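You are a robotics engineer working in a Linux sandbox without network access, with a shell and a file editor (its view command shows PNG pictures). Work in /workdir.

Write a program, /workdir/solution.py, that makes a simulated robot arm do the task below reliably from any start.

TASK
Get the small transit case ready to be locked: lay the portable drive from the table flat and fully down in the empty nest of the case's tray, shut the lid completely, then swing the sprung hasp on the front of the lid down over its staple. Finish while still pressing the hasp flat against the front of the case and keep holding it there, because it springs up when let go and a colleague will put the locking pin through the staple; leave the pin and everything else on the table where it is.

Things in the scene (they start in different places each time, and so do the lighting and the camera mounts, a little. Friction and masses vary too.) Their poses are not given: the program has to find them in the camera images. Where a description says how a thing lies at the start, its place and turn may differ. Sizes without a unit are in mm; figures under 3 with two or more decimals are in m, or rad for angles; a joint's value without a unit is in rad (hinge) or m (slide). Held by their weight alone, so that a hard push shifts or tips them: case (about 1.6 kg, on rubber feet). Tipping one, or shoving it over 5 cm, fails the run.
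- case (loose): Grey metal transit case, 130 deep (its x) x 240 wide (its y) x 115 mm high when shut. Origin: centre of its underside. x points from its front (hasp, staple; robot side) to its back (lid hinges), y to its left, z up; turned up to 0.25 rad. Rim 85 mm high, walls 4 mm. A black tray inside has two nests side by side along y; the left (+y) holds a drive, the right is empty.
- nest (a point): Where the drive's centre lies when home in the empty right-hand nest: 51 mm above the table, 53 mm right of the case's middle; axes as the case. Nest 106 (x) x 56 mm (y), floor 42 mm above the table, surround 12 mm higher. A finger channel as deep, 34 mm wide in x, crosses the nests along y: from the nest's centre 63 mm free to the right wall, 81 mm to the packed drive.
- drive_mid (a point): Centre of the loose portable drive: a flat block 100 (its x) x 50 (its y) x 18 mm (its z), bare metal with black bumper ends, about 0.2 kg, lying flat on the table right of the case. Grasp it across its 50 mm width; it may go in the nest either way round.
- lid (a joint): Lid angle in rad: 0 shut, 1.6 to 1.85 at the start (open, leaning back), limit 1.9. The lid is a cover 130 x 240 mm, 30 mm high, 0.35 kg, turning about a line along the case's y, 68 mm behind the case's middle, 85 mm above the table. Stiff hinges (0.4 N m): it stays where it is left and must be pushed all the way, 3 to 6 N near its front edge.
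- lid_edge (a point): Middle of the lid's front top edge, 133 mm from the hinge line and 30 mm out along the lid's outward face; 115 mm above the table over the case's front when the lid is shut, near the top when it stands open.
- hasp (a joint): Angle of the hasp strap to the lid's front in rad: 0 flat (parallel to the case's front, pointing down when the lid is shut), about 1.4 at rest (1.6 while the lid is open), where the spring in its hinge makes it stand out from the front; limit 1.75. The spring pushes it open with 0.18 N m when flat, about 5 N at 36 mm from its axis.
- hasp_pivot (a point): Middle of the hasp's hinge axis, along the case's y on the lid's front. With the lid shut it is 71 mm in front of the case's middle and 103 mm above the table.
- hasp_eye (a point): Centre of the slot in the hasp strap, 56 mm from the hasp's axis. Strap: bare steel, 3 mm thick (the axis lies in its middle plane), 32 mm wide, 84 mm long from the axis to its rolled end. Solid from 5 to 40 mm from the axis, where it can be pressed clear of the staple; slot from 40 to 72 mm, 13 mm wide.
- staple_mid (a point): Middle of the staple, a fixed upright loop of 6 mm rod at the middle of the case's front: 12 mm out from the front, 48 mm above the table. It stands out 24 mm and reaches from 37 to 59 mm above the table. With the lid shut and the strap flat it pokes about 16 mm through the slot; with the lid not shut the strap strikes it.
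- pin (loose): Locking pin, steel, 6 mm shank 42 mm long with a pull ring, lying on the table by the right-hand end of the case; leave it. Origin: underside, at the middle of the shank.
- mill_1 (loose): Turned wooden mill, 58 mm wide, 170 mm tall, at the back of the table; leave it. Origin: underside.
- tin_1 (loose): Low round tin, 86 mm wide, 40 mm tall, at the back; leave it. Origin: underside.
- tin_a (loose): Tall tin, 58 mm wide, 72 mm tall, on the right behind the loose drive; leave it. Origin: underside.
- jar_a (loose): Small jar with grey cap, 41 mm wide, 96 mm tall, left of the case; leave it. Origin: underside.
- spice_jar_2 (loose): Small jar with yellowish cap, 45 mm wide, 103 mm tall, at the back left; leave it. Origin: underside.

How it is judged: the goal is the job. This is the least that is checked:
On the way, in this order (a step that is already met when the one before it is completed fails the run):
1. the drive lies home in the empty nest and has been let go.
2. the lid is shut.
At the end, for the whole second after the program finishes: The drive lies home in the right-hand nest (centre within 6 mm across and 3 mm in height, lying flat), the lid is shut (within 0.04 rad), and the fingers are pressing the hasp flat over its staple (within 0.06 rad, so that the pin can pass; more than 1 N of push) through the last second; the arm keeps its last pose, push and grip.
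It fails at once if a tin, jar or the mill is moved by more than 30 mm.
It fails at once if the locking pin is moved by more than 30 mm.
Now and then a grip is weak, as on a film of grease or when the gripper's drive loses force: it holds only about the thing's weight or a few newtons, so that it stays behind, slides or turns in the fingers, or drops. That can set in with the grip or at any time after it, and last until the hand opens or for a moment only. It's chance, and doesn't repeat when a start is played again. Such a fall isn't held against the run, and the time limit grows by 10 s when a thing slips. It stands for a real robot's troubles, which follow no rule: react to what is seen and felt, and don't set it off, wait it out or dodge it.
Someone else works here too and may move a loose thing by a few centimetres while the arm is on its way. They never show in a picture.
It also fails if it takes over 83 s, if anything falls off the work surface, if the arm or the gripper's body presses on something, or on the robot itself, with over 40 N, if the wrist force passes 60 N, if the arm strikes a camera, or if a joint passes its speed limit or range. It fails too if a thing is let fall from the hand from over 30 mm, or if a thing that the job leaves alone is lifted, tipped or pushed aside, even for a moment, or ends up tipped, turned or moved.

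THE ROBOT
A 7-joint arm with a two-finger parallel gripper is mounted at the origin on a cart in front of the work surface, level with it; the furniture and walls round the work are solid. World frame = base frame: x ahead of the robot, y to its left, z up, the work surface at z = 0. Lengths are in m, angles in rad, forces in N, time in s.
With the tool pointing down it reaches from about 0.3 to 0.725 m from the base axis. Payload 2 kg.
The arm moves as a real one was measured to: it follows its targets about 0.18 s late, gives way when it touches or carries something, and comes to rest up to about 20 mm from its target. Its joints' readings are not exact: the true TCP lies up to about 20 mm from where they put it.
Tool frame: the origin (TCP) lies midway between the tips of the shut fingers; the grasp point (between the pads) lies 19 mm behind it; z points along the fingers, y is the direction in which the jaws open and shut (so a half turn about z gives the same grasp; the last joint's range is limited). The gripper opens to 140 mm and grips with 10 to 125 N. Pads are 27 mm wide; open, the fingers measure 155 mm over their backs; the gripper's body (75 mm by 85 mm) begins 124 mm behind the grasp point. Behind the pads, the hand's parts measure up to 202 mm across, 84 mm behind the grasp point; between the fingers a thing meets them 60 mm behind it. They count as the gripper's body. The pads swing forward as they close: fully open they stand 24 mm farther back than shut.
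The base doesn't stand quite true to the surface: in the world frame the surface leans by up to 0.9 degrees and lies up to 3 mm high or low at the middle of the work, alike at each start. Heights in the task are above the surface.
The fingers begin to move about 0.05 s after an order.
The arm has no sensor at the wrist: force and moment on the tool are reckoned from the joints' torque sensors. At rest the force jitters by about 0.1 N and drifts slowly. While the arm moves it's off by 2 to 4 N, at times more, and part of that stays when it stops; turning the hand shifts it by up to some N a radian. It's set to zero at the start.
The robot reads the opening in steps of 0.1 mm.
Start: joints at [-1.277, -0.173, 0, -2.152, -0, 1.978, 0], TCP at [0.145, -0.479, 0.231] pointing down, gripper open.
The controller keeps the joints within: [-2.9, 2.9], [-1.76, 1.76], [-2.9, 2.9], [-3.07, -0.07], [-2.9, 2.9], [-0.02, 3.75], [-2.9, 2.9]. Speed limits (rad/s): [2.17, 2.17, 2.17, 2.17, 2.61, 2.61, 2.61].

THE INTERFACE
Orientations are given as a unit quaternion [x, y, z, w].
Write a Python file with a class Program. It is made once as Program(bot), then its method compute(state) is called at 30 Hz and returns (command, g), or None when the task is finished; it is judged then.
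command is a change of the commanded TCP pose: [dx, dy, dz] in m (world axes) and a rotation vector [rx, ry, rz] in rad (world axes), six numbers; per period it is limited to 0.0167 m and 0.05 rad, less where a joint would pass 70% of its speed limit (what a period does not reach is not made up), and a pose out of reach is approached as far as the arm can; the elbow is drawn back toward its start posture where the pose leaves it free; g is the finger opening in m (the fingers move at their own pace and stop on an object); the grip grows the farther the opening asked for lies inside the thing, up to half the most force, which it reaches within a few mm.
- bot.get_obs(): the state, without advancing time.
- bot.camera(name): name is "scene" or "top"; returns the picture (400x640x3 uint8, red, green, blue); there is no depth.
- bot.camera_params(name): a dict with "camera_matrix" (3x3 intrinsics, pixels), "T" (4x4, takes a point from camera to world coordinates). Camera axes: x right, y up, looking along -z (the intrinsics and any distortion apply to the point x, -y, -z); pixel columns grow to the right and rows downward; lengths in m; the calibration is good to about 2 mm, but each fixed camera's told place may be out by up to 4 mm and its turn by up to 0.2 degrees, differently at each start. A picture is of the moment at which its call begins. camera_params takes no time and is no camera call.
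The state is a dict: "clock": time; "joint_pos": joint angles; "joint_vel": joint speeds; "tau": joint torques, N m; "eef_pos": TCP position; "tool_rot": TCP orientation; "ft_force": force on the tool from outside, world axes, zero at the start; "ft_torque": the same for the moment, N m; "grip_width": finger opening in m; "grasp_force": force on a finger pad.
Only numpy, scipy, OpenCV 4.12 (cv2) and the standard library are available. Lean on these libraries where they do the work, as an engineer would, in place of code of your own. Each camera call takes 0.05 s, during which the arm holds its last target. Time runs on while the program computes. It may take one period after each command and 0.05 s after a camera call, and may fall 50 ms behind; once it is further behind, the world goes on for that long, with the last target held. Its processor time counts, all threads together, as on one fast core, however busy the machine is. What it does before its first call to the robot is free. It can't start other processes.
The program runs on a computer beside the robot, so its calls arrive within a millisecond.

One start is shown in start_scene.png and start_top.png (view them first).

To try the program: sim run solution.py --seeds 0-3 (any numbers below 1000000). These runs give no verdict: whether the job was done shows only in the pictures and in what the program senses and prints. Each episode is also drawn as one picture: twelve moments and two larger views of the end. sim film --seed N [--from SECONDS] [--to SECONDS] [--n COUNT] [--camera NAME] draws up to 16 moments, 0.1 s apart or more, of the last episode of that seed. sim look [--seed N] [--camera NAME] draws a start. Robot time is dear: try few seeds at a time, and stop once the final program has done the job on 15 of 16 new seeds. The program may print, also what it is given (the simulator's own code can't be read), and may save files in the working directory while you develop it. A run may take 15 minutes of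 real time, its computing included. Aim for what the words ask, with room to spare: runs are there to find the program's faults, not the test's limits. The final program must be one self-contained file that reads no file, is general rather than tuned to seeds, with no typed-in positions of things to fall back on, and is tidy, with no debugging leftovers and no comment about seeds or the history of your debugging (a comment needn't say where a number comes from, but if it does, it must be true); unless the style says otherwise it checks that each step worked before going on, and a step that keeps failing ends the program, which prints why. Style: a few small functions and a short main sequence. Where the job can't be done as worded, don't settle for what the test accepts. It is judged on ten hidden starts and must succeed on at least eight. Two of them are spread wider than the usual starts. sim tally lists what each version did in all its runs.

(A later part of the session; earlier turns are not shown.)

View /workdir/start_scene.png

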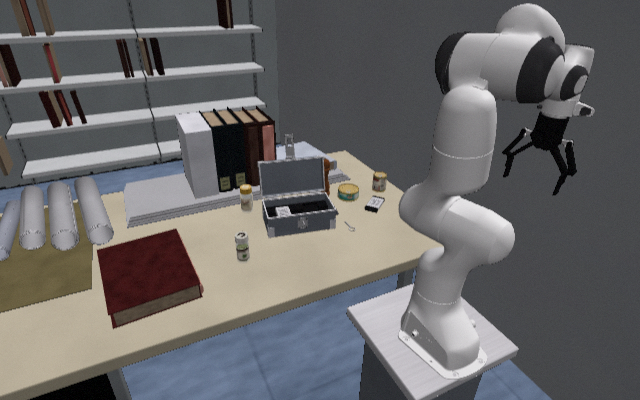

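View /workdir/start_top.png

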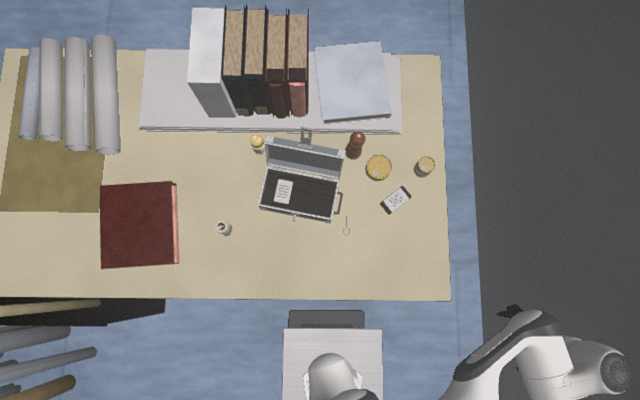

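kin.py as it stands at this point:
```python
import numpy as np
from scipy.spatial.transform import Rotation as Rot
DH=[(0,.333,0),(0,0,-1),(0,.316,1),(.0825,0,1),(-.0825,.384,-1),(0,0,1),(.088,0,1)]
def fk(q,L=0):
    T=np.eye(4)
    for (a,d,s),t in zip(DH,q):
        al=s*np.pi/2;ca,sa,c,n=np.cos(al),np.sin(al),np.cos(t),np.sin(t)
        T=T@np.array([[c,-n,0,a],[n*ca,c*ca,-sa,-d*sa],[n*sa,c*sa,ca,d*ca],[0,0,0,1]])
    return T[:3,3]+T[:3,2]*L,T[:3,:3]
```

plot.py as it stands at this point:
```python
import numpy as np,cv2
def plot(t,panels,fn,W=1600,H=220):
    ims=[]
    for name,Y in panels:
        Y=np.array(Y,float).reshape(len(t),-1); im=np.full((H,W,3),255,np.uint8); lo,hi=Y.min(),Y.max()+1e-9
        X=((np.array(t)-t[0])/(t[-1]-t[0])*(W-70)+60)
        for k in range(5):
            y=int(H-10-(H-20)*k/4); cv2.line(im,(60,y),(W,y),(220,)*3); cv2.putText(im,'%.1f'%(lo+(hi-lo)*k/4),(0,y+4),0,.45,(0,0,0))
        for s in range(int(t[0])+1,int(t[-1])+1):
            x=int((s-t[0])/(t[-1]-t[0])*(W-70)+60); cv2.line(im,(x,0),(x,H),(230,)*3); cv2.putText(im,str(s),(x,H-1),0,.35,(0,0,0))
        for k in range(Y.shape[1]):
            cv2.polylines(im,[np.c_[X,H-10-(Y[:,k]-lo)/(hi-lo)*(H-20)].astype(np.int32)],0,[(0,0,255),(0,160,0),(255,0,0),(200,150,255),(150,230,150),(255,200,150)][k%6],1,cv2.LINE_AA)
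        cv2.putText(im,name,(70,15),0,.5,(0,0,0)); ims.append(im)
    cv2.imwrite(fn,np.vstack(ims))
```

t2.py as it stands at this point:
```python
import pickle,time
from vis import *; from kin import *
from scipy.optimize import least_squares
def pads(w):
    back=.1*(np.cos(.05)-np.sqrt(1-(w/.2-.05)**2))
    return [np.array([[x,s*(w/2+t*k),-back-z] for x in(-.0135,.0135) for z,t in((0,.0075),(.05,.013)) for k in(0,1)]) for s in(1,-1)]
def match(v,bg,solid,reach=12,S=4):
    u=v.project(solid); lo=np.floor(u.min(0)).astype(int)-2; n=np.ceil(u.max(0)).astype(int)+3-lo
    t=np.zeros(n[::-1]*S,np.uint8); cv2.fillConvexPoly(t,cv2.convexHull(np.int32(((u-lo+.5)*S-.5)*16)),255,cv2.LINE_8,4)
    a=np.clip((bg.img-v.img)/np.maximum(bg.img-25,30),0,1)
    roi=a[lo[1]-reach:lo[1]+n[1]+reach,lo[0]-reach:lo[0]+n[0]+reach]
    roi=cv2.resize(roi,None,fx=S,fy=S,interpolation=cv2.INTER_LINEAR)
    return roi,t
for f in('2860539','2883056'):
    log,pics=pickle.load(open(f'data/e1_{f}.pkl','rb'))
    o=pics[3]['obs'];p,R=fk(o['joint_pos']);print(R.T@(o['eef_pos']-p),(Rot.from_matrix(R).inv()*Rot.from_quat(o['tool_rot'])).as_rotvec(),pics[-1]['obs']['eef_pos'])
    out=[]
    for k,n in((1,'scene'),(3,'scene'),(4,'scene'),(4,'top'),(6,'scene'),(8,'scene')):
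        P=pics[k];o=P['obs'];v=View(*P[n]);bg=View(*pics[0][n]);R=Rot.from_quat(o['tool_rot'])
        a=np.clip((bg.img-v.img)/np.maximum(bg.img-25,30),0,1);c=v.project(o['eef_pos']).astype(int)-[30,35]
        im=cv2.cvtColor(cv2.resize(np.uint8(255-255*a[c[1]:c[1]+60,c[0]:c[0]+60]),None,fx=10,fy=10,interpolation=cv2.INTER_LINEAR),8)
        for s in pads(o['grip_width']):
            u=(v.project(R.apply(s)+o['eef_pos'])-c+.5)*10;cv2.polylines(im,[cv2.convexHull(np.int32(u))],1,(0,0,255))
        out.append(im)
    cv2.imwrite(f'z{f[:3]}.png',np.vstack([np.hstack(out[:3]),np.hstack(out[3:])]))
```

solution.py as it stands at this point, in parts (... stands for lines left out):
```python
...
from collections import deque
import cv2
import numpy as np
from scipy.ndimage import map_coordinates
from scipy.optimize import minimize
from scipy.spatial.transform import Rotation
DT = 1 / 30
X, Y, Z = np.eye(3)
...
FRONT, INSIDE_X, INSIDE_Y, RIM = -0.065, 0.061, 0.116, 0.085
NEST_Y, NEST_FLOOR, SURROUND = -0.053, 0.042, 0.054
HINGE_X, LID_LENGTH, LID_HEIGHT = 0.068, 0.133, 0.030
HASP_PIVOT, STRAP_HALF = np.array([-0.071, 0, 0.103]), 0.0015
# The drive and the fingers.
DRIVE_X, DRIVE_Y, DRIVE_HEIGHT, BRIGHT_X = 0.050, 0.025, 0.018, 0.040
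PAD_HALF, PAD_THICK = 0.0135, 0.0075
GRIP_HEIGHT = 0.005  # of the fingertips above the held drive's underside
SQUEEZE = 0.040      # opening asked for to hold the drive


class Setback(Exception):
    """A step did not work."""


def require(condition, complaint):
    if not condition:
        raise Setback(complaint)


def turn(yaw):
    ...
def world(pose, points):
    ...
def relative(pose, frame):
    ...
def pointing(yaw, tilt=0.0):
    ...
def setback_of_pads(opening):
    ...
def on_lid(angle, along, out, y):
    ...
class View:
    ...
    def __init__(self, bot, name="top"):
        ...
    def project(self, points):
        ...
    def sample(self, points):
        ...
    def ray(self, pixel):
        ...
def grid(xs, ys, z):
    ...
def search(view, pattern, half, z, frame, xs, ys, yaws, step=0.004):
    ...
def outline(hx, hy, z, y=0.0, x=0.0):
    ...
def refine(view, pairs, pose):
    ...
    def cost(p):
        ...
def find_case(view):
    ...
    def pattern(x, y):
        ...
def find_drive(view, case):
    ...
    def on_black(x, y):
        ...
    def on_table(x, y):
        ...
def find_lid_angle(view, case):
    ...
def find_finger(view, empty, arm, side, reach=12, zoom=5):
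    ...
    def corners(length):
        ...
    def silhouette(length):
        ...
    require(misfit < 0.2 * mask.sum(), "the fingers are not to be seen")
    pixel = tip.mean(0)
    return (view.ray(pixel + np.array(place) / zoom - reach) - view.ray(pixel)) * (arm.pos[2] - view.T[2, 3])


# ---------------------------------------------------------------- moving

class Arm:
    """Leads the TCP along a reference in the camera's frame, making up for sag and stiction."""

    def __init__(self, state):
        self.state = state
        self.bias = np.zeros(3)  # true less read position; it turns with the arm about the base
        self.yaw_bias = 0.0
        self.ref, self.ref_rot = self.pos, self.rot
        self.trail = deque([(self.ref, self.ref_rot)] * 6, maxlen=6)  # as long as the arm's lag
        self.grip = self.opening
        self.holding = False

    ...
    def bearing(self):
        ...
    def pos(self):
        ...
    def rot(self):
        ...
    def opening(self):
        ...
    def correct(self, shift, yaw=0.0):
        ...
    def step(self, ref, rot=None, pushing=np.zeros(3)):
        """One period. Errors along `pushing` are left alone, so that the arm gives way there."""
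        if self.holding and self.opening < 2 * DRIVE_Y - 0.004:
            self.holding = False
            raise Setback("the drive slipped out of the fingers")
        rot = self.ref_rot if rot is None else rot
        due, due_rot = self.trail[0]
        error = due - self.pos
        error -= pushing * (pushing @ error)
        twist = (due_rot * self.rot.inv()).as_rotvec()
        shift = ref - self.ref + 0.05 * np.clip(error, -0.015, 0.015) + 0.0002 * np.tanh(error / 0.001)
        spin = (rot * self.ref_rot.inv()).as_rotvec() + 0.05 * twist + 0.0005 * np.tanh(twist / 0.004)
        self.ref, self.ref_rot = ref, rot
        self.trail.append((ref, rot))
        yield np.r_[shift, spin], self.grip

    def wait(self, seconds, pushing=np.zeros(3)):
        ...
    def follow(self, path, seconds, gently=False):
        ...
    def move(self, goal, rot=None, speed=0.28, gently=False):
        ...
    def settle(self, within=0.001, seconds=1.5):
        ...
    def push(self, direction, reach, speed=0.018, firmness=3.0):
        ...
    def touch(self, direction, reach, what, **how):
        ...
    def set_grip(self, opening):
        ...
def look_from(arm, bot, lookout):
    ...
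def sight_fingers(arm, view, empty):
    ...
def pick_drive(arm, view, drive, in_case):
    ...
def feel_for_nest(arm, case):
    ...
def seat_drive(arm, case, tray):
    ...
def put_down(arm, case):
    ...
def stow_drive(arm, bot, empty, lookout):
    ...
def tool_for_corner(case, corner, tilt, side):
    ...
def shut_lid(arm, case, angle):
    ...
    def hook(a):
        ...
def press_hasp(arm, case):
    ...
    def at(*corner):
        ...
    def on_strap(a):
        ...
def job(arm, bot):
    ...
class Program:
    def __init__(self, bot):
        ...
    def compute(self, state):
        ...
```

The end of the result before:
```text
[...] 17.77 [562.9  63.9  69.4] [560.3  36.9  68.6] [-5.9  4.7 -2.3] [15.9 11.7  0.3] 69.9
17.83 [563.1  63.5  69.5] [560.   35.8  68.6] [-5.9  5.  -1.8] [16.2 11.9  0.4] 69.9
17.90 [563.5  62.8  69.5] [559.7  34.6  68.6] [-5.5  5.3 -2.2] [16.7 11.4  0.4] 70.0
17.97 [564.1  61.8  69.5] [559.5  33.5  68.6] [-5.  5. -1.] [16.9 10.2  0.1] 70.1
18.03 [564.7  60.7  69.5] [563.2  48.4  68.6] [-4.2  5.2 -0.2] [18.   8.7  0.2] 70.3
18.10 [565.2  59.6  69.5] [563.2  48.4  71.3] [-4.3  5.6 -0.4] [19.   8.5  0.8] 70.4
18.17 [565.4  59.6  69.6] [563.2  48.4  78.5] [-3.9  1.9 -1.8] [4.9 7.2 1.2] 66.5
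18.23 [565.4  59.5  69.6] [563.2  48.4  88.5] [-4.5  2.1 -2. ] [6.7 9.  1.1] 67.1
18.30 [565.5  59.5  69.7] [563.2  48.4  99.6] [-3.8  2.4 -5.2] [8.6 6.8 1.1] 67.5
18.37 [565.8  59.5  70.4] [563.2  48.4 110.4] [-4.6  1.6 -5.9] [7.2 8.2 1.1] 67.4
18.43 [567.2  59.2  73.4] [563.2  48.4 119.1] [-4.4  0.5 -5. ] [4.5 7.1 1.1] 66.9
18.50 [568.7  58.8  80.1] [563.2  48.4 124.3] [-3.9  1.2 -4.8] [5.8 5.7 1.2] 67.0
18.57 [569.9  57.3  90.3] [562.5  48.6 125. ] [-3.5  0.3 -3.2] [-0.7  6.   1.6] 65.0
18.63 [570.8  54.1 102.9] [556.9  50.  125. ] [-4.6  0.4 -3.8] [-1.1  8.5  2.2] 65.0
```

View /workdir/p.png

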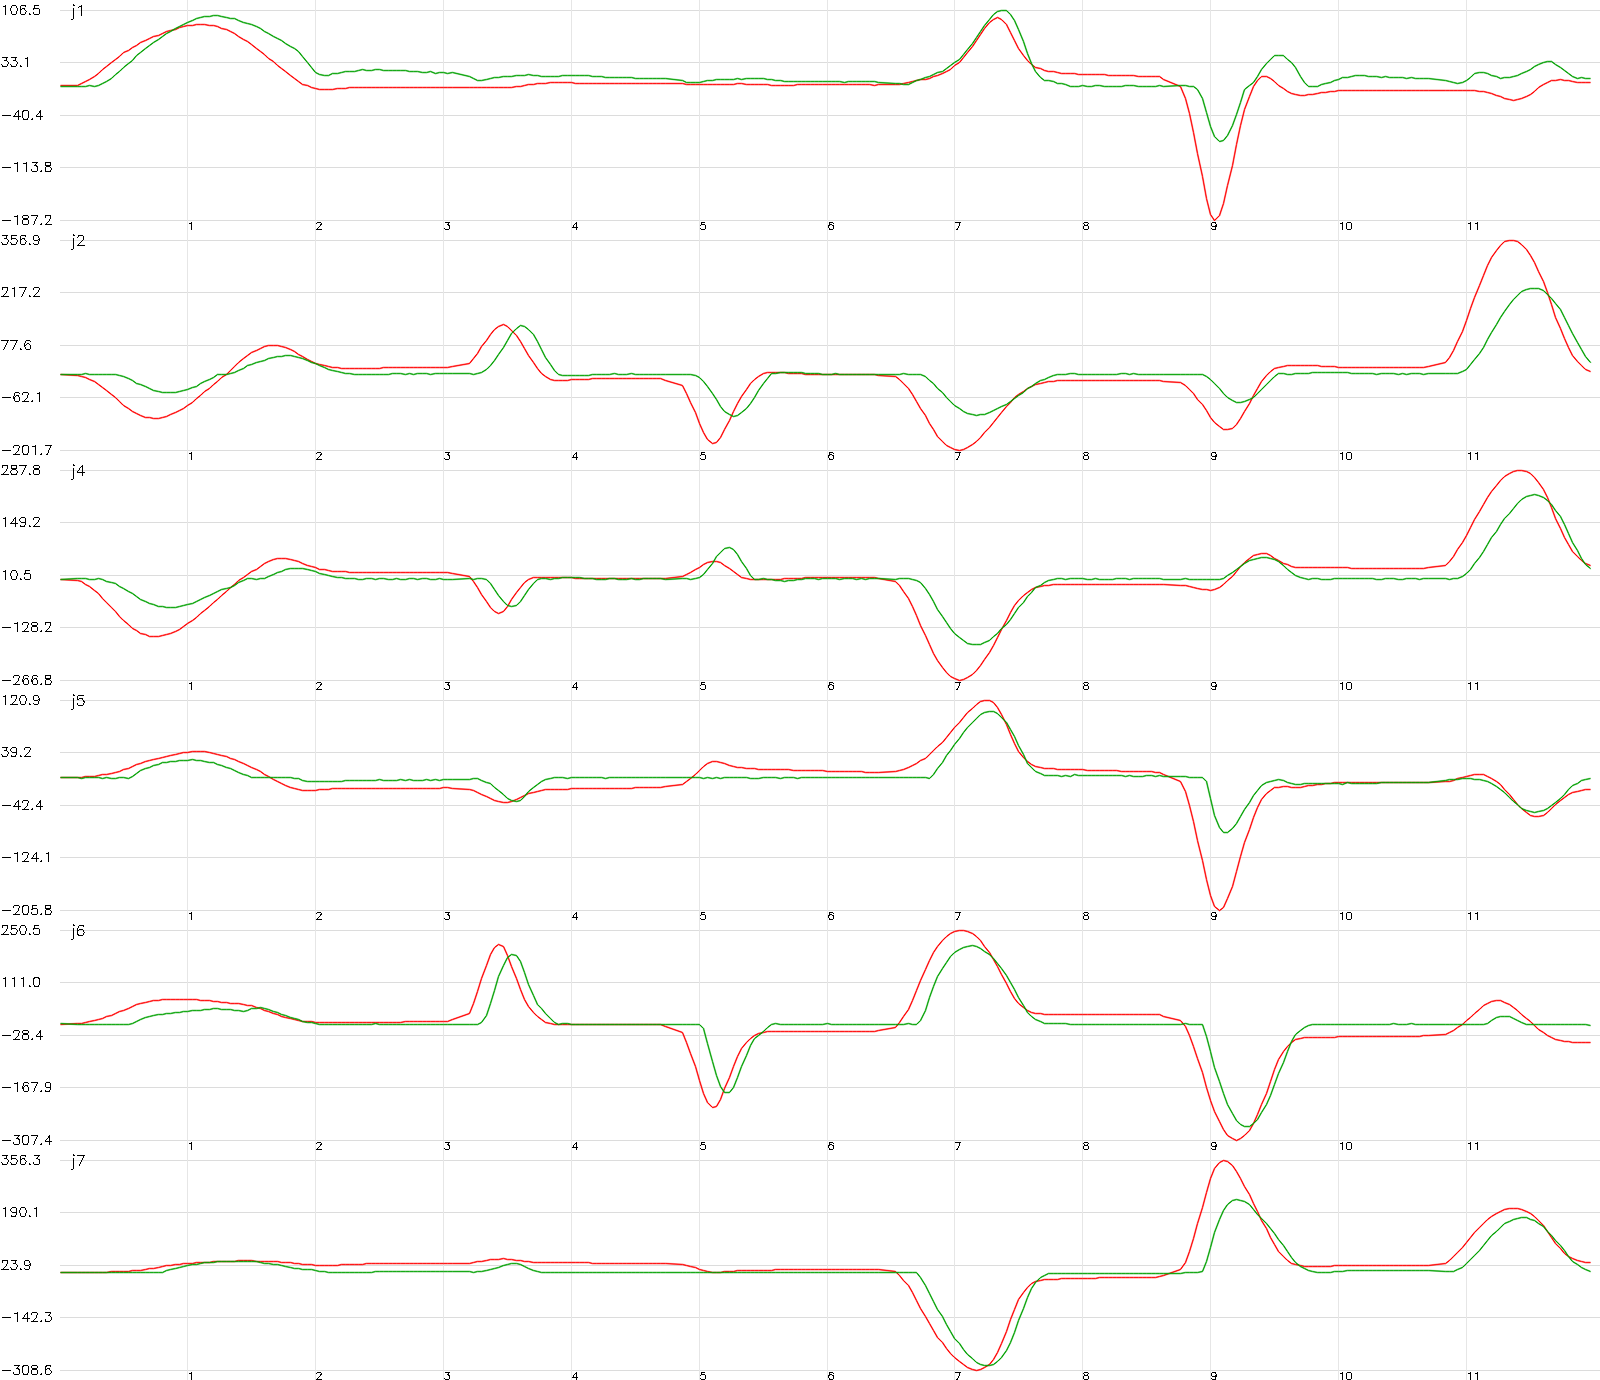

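```bash
cd /workdir; cat > ident2.py <<'E'
exec(open('ident.py').read().split("log,_=")[0])
np.set_printoptions(precision=3,suppress=True,linewidth=160)
for f in('2860539','2883056'):
  full,_=pickle.load(open(f'data/e1_{f}.pkl','rb'))
  for a,b in((0,8.5),(21,30)):
    log=[l for l in full if a<l['clock']<b]
    E=np.array([np.linalg.pinv(jac(l['joint_pos']))@np.r_[l['cp']-l['eef_pos'],(Rot.from_quat(l['cR'])*Rot.from_quat(l['tool_rot']).inv()).as_rotvec()] for l in log])
    t=np.array([l['clock'] for l in log]);Q=np.array([l['joint_pos'] for l in log]);V=np.gradient(Q,t,axis=0);A=np.gradient(V,t,axis=0)
    for j in range(7):
        m=abs(V[:,j])>.008
        if m.sum()<10: continue
        M=np.c_[np.sign(V[m,j]),V[m,j],A[m,j],np.ones(m.sum())];x=np.linalg.lstsq(M,E[m,j],rcond=None)[0]
        print(f,a,j+1,x,'res %.4f'%np.std(M@x-E[m,j]),m.sum())
  log=[l for l in full if 16<l['clock']<30]
  E=np.array([np.linalg.pinv(jac(l['joint_pos']))@np.r_[l['cp']-l['eef_pos'],(Rot.from_quat(l['cR'])*Rot.from_quat(l['tool_rot']).inv()).as_rotvec()] for l in log]);Q=np.array([l['joint_pos'] for l in log])
  if f=='2860539':plot([l['clock'] for l in log],[(f'j{j+1}',np.c_[E[:,j]-E[:,j].mean(),Q[:,j]-Q[:,j].mean()]*1e3) for j in range(7)],'p.png',H=200)
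E
python3 ident2.py
```

View /workdir/p.png

```text
2860539 0 1 [-0.003  0.177  0.011 -0.003] res 0.0107 219
2860539 0 2 [ 0.034  0.166  0.031 -0.019] res 0.0238 140
2860539 0 3 [0.008 0.158 0.006 0.019] res 0.0073 208
2860539 0 4 [ 0.017  0.233  0.025 -0.016] res 0.0268 128
2860539 0 5 [0.012 0.2   0.009 0.   ] res 0.0046 132
2860539 0 6 [ 0.028  0.182  0.018 -0.   ] res 0.0200 109
2860539 0 7 [ 0.021  0.185  0.016 -0.004] res 0.0113 128
2860539 21 1 [ 0.003  0.155 -0.007  0.028] res 0.0014 65
2860539 21 2 [ 0.022  0.189  0.035 -0.098] res 0.0009 44
2860539 21 3 [-0.008  0.16  -0.008  0.008] res 0.0018 43
2860539 21 4 [ 0.021  0.291  0.024 -0.135] res 0.0025 73
2860539 21 6 [-0.035  0.248  0.026  0.035] res 0.0008 33
2860539 21 7 [0.048 0.13  0.015 0.048] res 0.0005 13
2883056 0 1 [ 0.016  0.179  0.027 -0.021] res 0.0075 226
2883056 0 2 [ 0.022  0.218  0.03  -0.016] res 0.0286 124
2883056 0 3 [ 0.012  0.126 -0.001  0.021] res 0.0053 226
2883056 0 4 [ 0.015  0.27   0.025 -0.013] res 0.0278 119
2883056 0 5 [0.023 0.142 0.003 0.002] res 0.0117 84
2883056 0 6 [0.02  0.211 0.016 0.003] res 0.0268 99
2883056 0 7 [ 0.016  0.168  0.009 -0.016] res 0.0244 56
2883056 21 1 [0.001 0.24  0.    0.015] res 0.0012 68
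2883056 21 2 [ 0.025  0.108  0.031 -0.141] res 0.0019 52
2883056 21 3 [-0.009  0.252 -0.019  0.009] res 0.0019 69
2883056 21 4 [ 0.021  0.281  0.027 -0.195] res 0.0023 73
2883056 21 6 [-0.061  0.08   0.013  0.061] res 0.0026 35
2883056 21 7 [ 0.02   0.2   -0.012  0.02 ] res 0.0017 45
```

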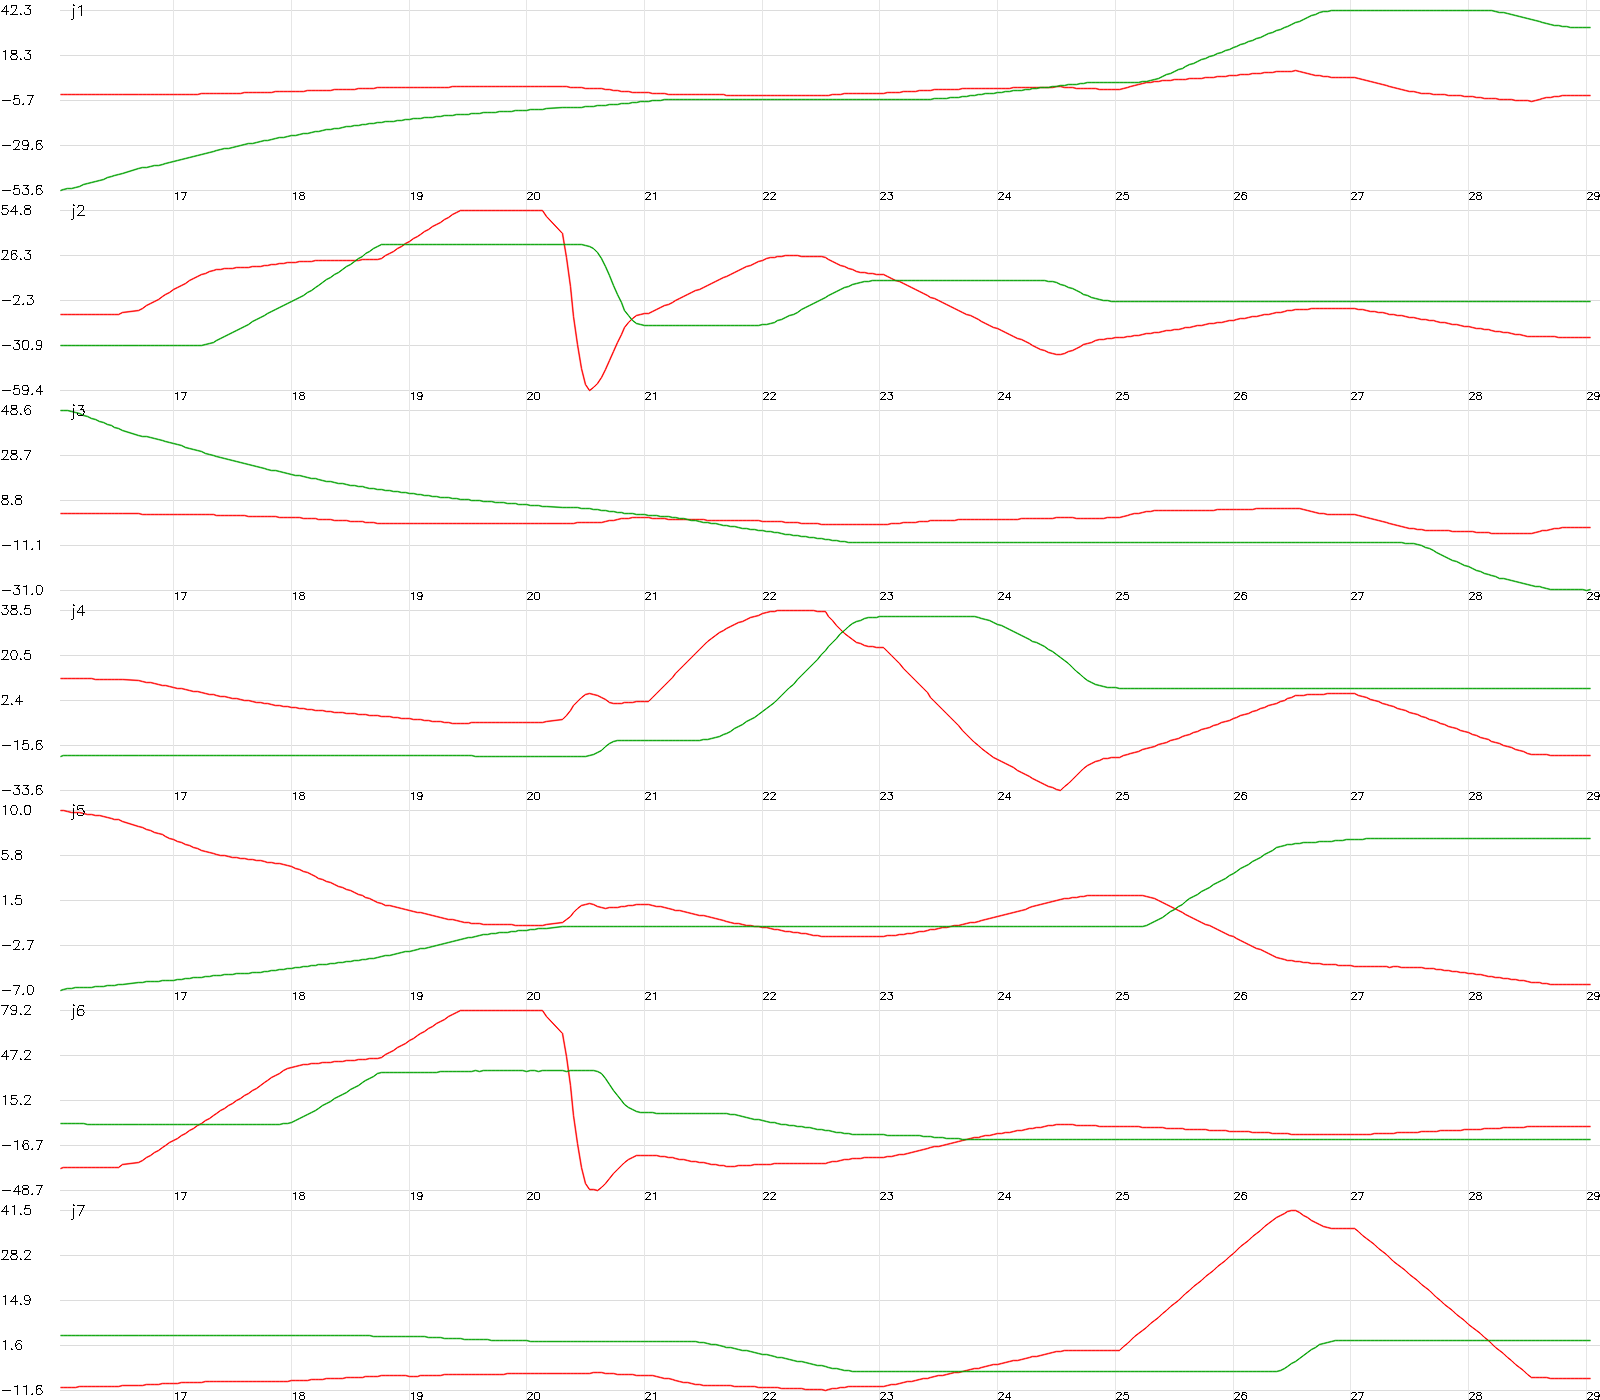

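```bash
cd /workdir; cat > sur.py <<'E'
import numpy as np,pickle
from scipy.spatial.transform import Rotation as Rot
from kin import DH,fk
L=.350866;Q0=np.array([-1.277,-.173,0,-2.152,0,1.978,0]);VM=np.array([2.17]*4+[2.61]*3)
def jac(q):
    T=np.eye(4);o=[];z=[]
    for (a,d,s),t in zip(DH,q):
        al=s*np.pi/2;ca,sa,c,n=np.cos(al),np.sin(al),np.cos(t),np.sin(t)
        T=T@np.array([[c,-n,0,a],[n*ca,c*ca,-sa,-d*sa],[n*sa,c*sa,ca,d*ca],[0,0,0,1]]);o.append(T[:3,3]);z.append(T[:3,2])
    p=o[-1]+L*z[-1];return np.vstack([np.cross(z,p-np.array(o)).T,np.array(z).T])
def ik(q,cmd,kn):
    p,R=fk(q,L);p=p+cmd[:3];R=Rot.from_rotvec(cmd[3:]).as_matrix()@R;J=jac(q)
    x=q+(np.eye(7)-np.linalg.pinv(J)@J)@(Q0-q)*kn
    for i in range(3):
        p2,R2=fk(x,L);x=x+np.linalg.pinv(jac(x))@np.r_[p-p2,Rot.from_matrix(R@R2.T).as_rotvec()]
    return q+(x-q)/max(1,(abs(x-q)/(VM*.7/30)).max())
def joint(qt,ts,q0,P):
    # vectorised over parameter sets: P = (delta,tau,a,delay)
    de,tau,a,dl=P;h=1/300;T=np.arange(ts[0],ts[-1],h);q=q0+0*de;v=0*de;out=[]
    for t in T:
        u=np.interp(t-dl,ts+1/30,qt);w=v+h*(u-q)/a
        v=np.sign(w)*np.maximum(abs(w)-h*de/a,0)/(1+h*tau/a);q=q+h*v;out.append(q)
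    return np.array(out)[np.minimum(((ts-ts[0])/h).astype(int),len(T)-1)]
if __name__=='__main__':
  np.set_printoptions(precision=3,suppress=True,linewidth=160)
  for f in('e1_2860539','e1_2883056','run_2860539'):
    log,_=pickle.load(open(f'data/{f}.pkl','rb'))
    if f[0]=='e':
        log=[l for l in log if l['clock']<16]
        C=[np.zeros(6)]+[np.r_[b['cp']-a['cp'],(Rot.from_quat(b['cR'])*Rot.from_quat(a['cR']).inv()).as_rotvec()] for a,b in zip(log,log[1:])]
    else: log=[l for l in log if l['clock']<16.9];C=[l['cmd'] for l in log]
    ts=np.array([l['clock'] for l in log]);Q=np.array([l['joint_pos'] for l in log]);best=None
    for kn in(.005,.01,.015,.02,.025,.03,.05):
        q=Q[0].copy();QT=[]
        for c in C:q=ik(q,c,kn);QT.append(q)
        QT=np.array(QT);e=np.std((QT[:-7]-Q[7:])[:,2])
        if best is None or e<best[0]:best=(e,kn,QT)
    print(f,best[:2]);QT=best[2]
    G=np.array(np.meshgrid(np.arange(.004,.036,.002),np.arange(.04,.25,.02),[.001,.003,.006,.01,.015,.02],[0,.03,.06,.09,.12])).reshape(4,-1)
    for j in range(7):
        r=joint(QT[:,j],ts,Q[0,j],G)-Q[:,j:j+1];e=np.mean(abs(r-np.median(r,0)),0);k=e.argmin();print(j+1,G[:,k],'%.4f'%e[k],np.median(r[:,k]).round(3))
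E
time python3 sur.py
```

```text
e1_2860539 (np.float64(0.17099675729607333), 0.02)
1 [0.034 0.24  0.001 0.12 ] 0.1232 -0.338
2 [0.016 0.2   0.006 0.06 ] 0.0203 -0.012
3 [0.004 0.1   0.015 0.   ] 0.1276 0.307
4 [0.01  0.14  0.006 0.12 ] 0.0097 0.008
5 [0.034 0.24  0.001 0.12 ] 0.1187 0.04
6 [0.022 0.08  0.001 0.12 ] 0.0144 -0.018
7 [0.034 0.24  0.001 0.   ] 0.0855 -0.037
e1_2883056 (np.float64(0.137016551563607), 0.05)
1 [0.034 0.24  0.001 0.12 ] 0.0847 -0.301
2 [0.018 0.18  0.003 0.09 ] 0.0135 -0.011
3 [0.014 0.04  0.02  0.   ] 0.1064 0.288
4 [0.01  0.14  0.006 0.12 ] 0.0096 0.01
5 [0.034 0.16  0.001 0.   ] 0.0850 -0.002
6 [0.016 0.08  0.001 0.12 ] 0.0126 -0.022
7 [0.01  0.16  0.006 0.   ] 0.0528 -0.007
run_2860539 (np.float64(0.1865251005565836), 0.05)
1 [0.032 0.04  0.02  0.12 ] 0.1531 -0.361
2 [0.012 0.24  0.006 0.06 ] 0.0149 -0.001
3 [0.004 0.04  0.001 0.   ] 0.1618 0.411
4 [0.02  0.12  0.003 0.12 ] 0.0065 0.002
5 [0.034 0.22  0.001 0.   ] 0.0767 -0.05
6 [0.018 0.12  0.003 0.09 ] 0.0077 -0.016
7 [0.034 0.16  0.001 0.   ] 0.0514 0.031

real	0m14.316s
user	0m13.175s
sys	0m1.740s
```

```bash
cd /workdir; sed -i 's/@(Q0-q)\*kn/@((Q0-q)*[0,1,1,1,1,1,0])*kn/' sur.py; python3 sur.py;  sed -i 's/\[0,1,1,1,1,1,0\]/[0,0,1,0,0,0,0]/' sur.py; python3 sur.py
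```

```text
e1_2860539 (np.float64(0.009909172298011295), 0.02)
1 [0.008 0.14  0.003 0.06 ] 0.0067 -0.02
2 [0.018 0.16  0.015 0.09 ] 0.0068 -0.002
3 [0.004 0.12  0.01  0.06 ] 0.0082 0.017
4 [0.016 0.16  0.01  0.09 ] 0.0084 0.003
5 [0.016 0.1   0.001 0.09 ] 0.0068 0.001
6 [0.024 0.1   0.001 0.09 ] 0.0096 -0.009
7 [0.034 0.12  0.003 0.06 ] 0.0063 -0.005
e1_2883056 (np.float64(0.010907931813467843), 0.02)
1 [0.006 0.12  0.01  0.03 ] 0.0068 -0.007
2 [0.018 0.16  0.015 0.09 ] 0.0076 -0.004
3 [0.004 0.1   0.003 0.06 ] 0.0070 0.008
4 [0.014 0.16  0.01  0.09 ] 0.0078 0.003
5 [0.016 0.12  0.003 0.06 ] 0.0041 -0.0
6 [0.012 0.14  0.006 0.06 ] 0.0098 -0.009
7 [0.02  0.1   0.001 0.09 ] 0.0040 0.001
run_2860539 (np.float64(0.009697694792956922), 0.025)
1 [0.022 0.16  0.015 0.   ] 0.0055 0.001
2 [0.018 0.2   0.02  0.06 ] 0.0064 -0.009
3 [0.012 0.12  0.015 0.06 ] 0.0055 -0.01
4 [0.018 0.16  0.006 0.09 ] 0.0067 -0.0
5 [0.018 0.08  0.001 0.09 ] 0.0055 0.005
6 [0.026 0.1   0.003 0.09 ] 0.0056 -0.007
7 [0.026 0.12  0.003 0.06 ] 0.0050 -0.001
e1_2860539 (np.float64(0.025477840302308024), 0.02)
1 [0.02  0.16  0.003 0.06 ] 0.0176 -0.046
2 [0.014 0.14  0.01  0.12 ] 0.0066 -0.002
3 [0.014 0.08  0.003 0.12 ] 0.0190 0.042
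4 [0.016 0.16  0.01  0.09 ] 0.0083 0.003
5 [0.014 0.2   0.001 0.   ] 0.0188 0.002
6 [0.024 0.1   0.001 0.09 ] 0.0099 -0.01
7 [0.034 0.12  0.001 0.06 ] 0.0146 -0.009
e1_2883056 (np.float64(0.02027900023016049), 0.025)
1 [0.012 0.04  0.006 0.12 ] 0.0144 -0.004
2 [0.02  0.16  0.015 0.09 ] 0.0076 -0.006
3 [0.01  0.08  0.015 0.09 ] 0.0154 0.002
4 [0.014 0.16  0.01  0.09 ] 0.0078 0.002
5 [0.016 0.08  0.001 0.09 ] 0.0060 0.002
6 [0.012 0.14  0.006 0.06 ] 0.0099 -0.009
7 [0.014 0.1   0.003 0.09 ] 0.0044 -0.005
run_2860539 (np.float64(0.014526064865435262), 0.02)
1 [0.02 0.12 0.01 0.09] 0.0085 -0.048
2 [0.018 0.2   0.02  0.06 ] 0.0061 -0.009
3 [0.006 0.12  0.01  0.06 ] 0.0111 0.035
4 [0.018 0.16  0.006 0.09 ] 0.0067 0.0
5 [0.02  0.14  0.003 0.03 ] 0.0052 0.002
6 [0.024 0.1   0.003 0.09 ] 0.0054 -0.01
7 [0.024 0.12  0.003 0.06 ] 0.0077 -0.0
```

```bash
cd /workdir; sed -i 's/\[0,0,1,0,0,0,0\]/[0,1,1,1,1,1,0]/' sur.py; python3 - <<'E'
s=open('solution.py').read()
s=s.replace('''class Arm:
''','''def jacobian(joints, tcp):
    frame, origin, columns = np.eye(3), np.zeros(3), []
    for (a, d, twist), q in zip(LINKS, joints):
        c, s = np.cos(q), np.sin(q)
        level = 1 - abs(twist)
        origin = origin + a * frame[:, 0]
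        frame = frame @ [[1, 0, 0], [0, level, -twist], [0, twist, level]] @ [[c, -s, 0], [s, c, 0], [0, 0, 1]]
        origin = origin + d * frame[:, 2]
        columns.append([*np.cross(frame[:, 2], tcp - origin), *frame[:, 2]])
    return np.transpose(columns)


class Arm:
''')
s=s.replace('''SQUEEZE = 0.040      # opening asked for to hold the drive
''','''SQUEEZE = 0.040      # opening asked for to hold the drive
# The arm: modified DH rows (a, d, twist in quarter turns), and most of each joint's friction lag in rad.
LINKS = [(0, 0.333, 0), (0, 0, -1), (0, 0.316, 1), (0.0825, 0, 1), (-0.0825, 0.384, -1), (0, 0, 1), (0.088, 0, 1)]
DEAD_BAND = np.array([0.006, 0.014, 0.006, 0.014, 0.012, 0.018, 0.017])
K1,K2,EPS,V0,LAG=.07,.07,.002,.04,8
''')
s=s.replace("] * 6, maxlen=6)","] * LAG, maxlen=LAG)")
s=s.replace("        self.grip = self.opening\n","        self.slack = np.zeros(7)  # side of its dead band each joint is led on, -1 to 1\n        self.grip = self.opening\n")
a=s.index("        shift = ref - self.ref + 0.05");b=s.index("    def wait(")
s=s[:a]+'''        gain = 1 / (1 + (np.linalg.norm(ref - due) / (V0 * LAG * DT)) ** 2)
        change = np.r_[ref - self.ref + gain * K1 * error, (rot * self.ref_rot.inv()).as_rotvec() + gain * K2 * twist]
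        J = jacobian(self.state["joint_pos"], self.state["eef_pos"])
        slack = np.clip(self.slack + np.clip(np.linalg.pinv(J) @ change / EPS, -0.5, 0.5), -1, 1)
        change += J @ (DEAD_BAND * (slack - self.slack))
        self.ref, self.ref_rot, self.slack = ref, rot, slack
        self.trail.append((ref, rot))
        yield change, self.grip

'''+s[b:]
open('solution.py','w').write(s)
E
cat > tune.py <<'E'
import numpy as np,sys,solution as S
from sur import *
from plot import plot
from multiprocessing import Pool
def run(par,seed,show=False):
    for k,v in par.items():setattr(S,k,v)
    rg=np.random.default_rng(seed)
    de=np.array([.01,.018,.008,.018,.016,.024,.024])*rg.uniform(.7,1.3,7);tau=np.array([.14,.17,.12,.16,.1,.1,.12]);a=np.array([.01,.015,.01,.008,.002,.003,.003]);dl=np.array([.05,.08,.07,.1,.09,.1,.08])
    q=Q0.copy();v=0*q;qt=q.copy();H=[qt]*60;h=1/300
    def st():
        p,R=fk(q+rg.normal(size=7)*3e-5,L);return dict(eef_pos=p,tool_rot=Rot.from_matrix(R).as_quat(),joint_pos=q.copy(),ft_force=np.zeros(3),grip_width=.1)
    arm=S.Arm(st());res={}
    def mark(n):res[n]=np.r_[arm.pos-arm.ref,(arm.rot*arm.ref_rot.inv()).as_rotvec()[2]]*1e3
    def creep(d,n,name):
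        for i in range(n):yield from arm.step(arm.ref+.018/30*d,pushing=d)
        e=arm.pos-arm.ref;res[name]=np.r_[e-d*(e@d),0]*1e3
        yield from arm.step(arm.ref+d*(e@d),pushing=d);arm.correct(np.zeros(3))
    def g():
        A=np.array;y=rg.uniform(-1,1)
        yield from arm.move(A([.45,-.35,.13]),S.pointing(0,.55));yield from arm.wait(.4);mark('look')
        yield from arm.move(A([.5,-.22,.12]),S.pointing(y));yield from arm.move(A([.5,-.22,.03]));yield from creep(-S.Z,40,'table')
        yield from arm.move(arm.ref+[.002,-.002,.012]);yield from arm.settle();mark('grasp')
        yield from arm.move(arm.ref+[0,0,.05]);yield from arm.move(A([.39,-.2,.055]),S.pointing(0));yield from arm.move(A([.4,.05,.055]));yield from arm.wait(.3);mark('front0');yield from creep(S.X,40,'front')
        yield from arm.move(arm.ref+[-.012,0,.05]);yield from arm.move(arm.ref+[.127,0,0]);yield from arm.settle(.003);mark('over')
        yield from arm.move(arm.ref+[0,0,-.03],speed=.06);mark('in');yield from creep(-S.Z,25,'tray')
        yield from arm.move(arm.ref+[0,-.005,.01]);yield from creep(-S.Y,25,'wall')
        yield from arm.move(arm.ref+[0,.03,-.004]);yield from arm.settle();mark('nest');yield from creep(-S.Z,10,'seat');yield from creep(-S.Z,20,'floor')
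    G=g();log=[]
    while 1:
        arm.state=st();r=next(G,None)
        if r is None:break
        c=r[0].copy();c/=max(1,np.linalg.norm(c[:3])/.0167,np.linalg.norm(c[3:])/.05);new=ik(qt,c,.02)
        for i in range(10):
            H.append(qt+(new-qt)*(i+1)/10);u=np.array([H[-1-int(dl[j]/h)][j] for j in range(7)]);w=v+h*(u-q)/a
            v=np.sign(w)*np.maximum(abs(w)-h*de/a,0)/(1+h*tau/a);q=q+h*v
        qt=new;log.append((arm.pos-arm.trail[0][0],(arm.rot*arm.trail[0][1].inv()).as_rotvec(),arm.ref))
    if show:plot(np.arange(len(log))/30,[('err',np.clip([l[0]*1e3 for l in log],-15,15)),('rot',np.clip([l[1]*1e3 for l in log],-40,40)),('ref',[l[2]*1e3 for l in log])],'p.png',H=300)
    return res,len(log)/30
def ev(par):
    R=[run(par,s) for s in range(4)]
    return str(par)+' T %.1f '%np.mean([r[1] for r in R])+' '.join('%s %.1f'%(k,np.max([abs(r[0][k][:2]).max() for r in R])) for k in R[0][0])+' yaw %.1f'%max(abs(r[0]['nest'][3]) for r in R)
if __name__=='__main__':
    base=dict(K1=.07,K2=.07,EPS=.002,V0=.04,LAG=8,DEAD_BAND=S.DEAD_BAND)
    P=eval(sys.argv[1]);
    with Pool(4) as p:
        for d,r in zip(P,p.map(ev,[base|d for d in P])):print(d,r[r.index('} T'):])
    run(base|P[0],0,True)
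E
export OMP_NUM_THREADS=1; time python3 tune.py "[{},dict(K1=.04,K2=.04),dict(K1=.1,K2=.1),dict(EPS=.0007),dict(EPS=.005),dict(V0=.015),dict(V0=.15),dict(LAG=7),dict(K2=.02),dict(DEAD_BAND=S.DEAD_BAND*0),dict(DEAD_BAND=S.DEAD_BAND*1.25),dict(DEAD_BAND=S.DEAD_BAND*.75)]"
```

View /workdir/p.png

```text
{} } T 17.2 look 2.4 table 2.6 grasp 2.7 front0 8.1 front 1.6 over 2.8 in 14.4 tray 2.8 wall 3.3 nest 0.9 seat 3.1 floor 3.7 yaw 5.3
{'K1': 0.04, 'K2': 0.04} } T 17.7 look 3.5 table 7.2 grasp 1.9 front0 8.1 front 1.4 over 6.2 in 9.5 tray 3.7 wall 4.2 nest 1.3 seat 2.6 floor 3.6 yaw 4.9
{'K1': 0.1, 'K2': 0.1} } T 17.2 look 2.0 table 3.2 grasp 0.9 front0 8.1 front 4.0 over 2.8 in 13.3 tray 3.4 wall 4.2 nest 2.9 seat 2.9 floor 3.1 yaw 3.4
{'EPS': 0.0007} } T 17.4 look 2.7 table 2.6 grasp 1.0 front0 8.3 front 0.3 over 2.2 in 14.0 tray 6.5 wall 2.6 nest 3.6 seat 3.4 floor 3.7 yaw 7.9
{'EPS': 0.005} } T 17.5 look 3.0 table 2.5 grasp 1.8 front0 9.5 front 1.4 over 2.5 in 14.8 tray 2.9 wall 3.5 nest 3.0 seat 5.3 floor 3.3 yaw 5.9
{'V0': 0.015} } T 17.2 look 4.5 table 10.0 grasp 0.9 front0 8.8 front 2.0 over 2.7 in 10.2 tray 5.0 wall 5.0 nest 1.0 seat 3.9 floor 4.4 yaw 3.8
{'V0': 0.15} } T 17.4 look 7.1 table 1.5 grasp 1.1 front0 6.1 front 1.2 over 2.9 in 11.3 tray 4.3 wall 4.5 nest 1.0 seat 3.6 floor 3.3 yaw 3.9
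{'LAG': 7} } T 17.2 look 3.1 table 2.2 grasp 3.3 front0 8.1 front 1.5 over 3.0 in 14.9 tray 2.6 wall 3.6 nest 0.9 seat 4.4 floor 3.8 yaw 4.8
{'K2': 0.02} } T 17.4 look 4.4 table 2.6 grasp 5.0 front0 6.7 front 1.4 over 2.9 in 13.0 tray 1.3 wall 4.0 nest 2.9 seat 3.1 floor 5.4 yaw 12.1
{'DEAD_BAND': array([0., 0., 0., 0., 0., 0., 0.])} } T 18.4 look 12.3 table 6.2 grasp 7.6 front0 17.0 front 0.5 over 2.9 in 3.3 tray 8.2 wall 5.9 nest 3.9 seat 4.4 floor 4.5 yaw 10.7
{'DEAD_BAND': array([0.0075 , 0.0175 , 0.0075 , 0.0175 , 0.015  , 0.0225 , 0.02125])} } T 17.3 look 4.6 table 2.2 grasp 0.9 front0 6.3 front 4.0 over 2.9 in 9.8 tray 3.3 wall 2.4 nest 3.3 seat 4.4 floor 4.7 yaw 6.5
{'DEAD_BAND': array([0.0045 , 0.0105 , 0.0045 , 0.0105 , 0.009  , 0.0135 , 0.01275])} } T 17.6 look 4.2 table 2.8 grasp 1.2 front0 10.7 front 0.6 over 3.0 in 11.5 tray 3.3 wall 1.4 nest 1.6 seat 2.7 floor 3.5 yaw 2.8

real	0m11.511s
user	0m37.435s
sys	0m0.141s
```

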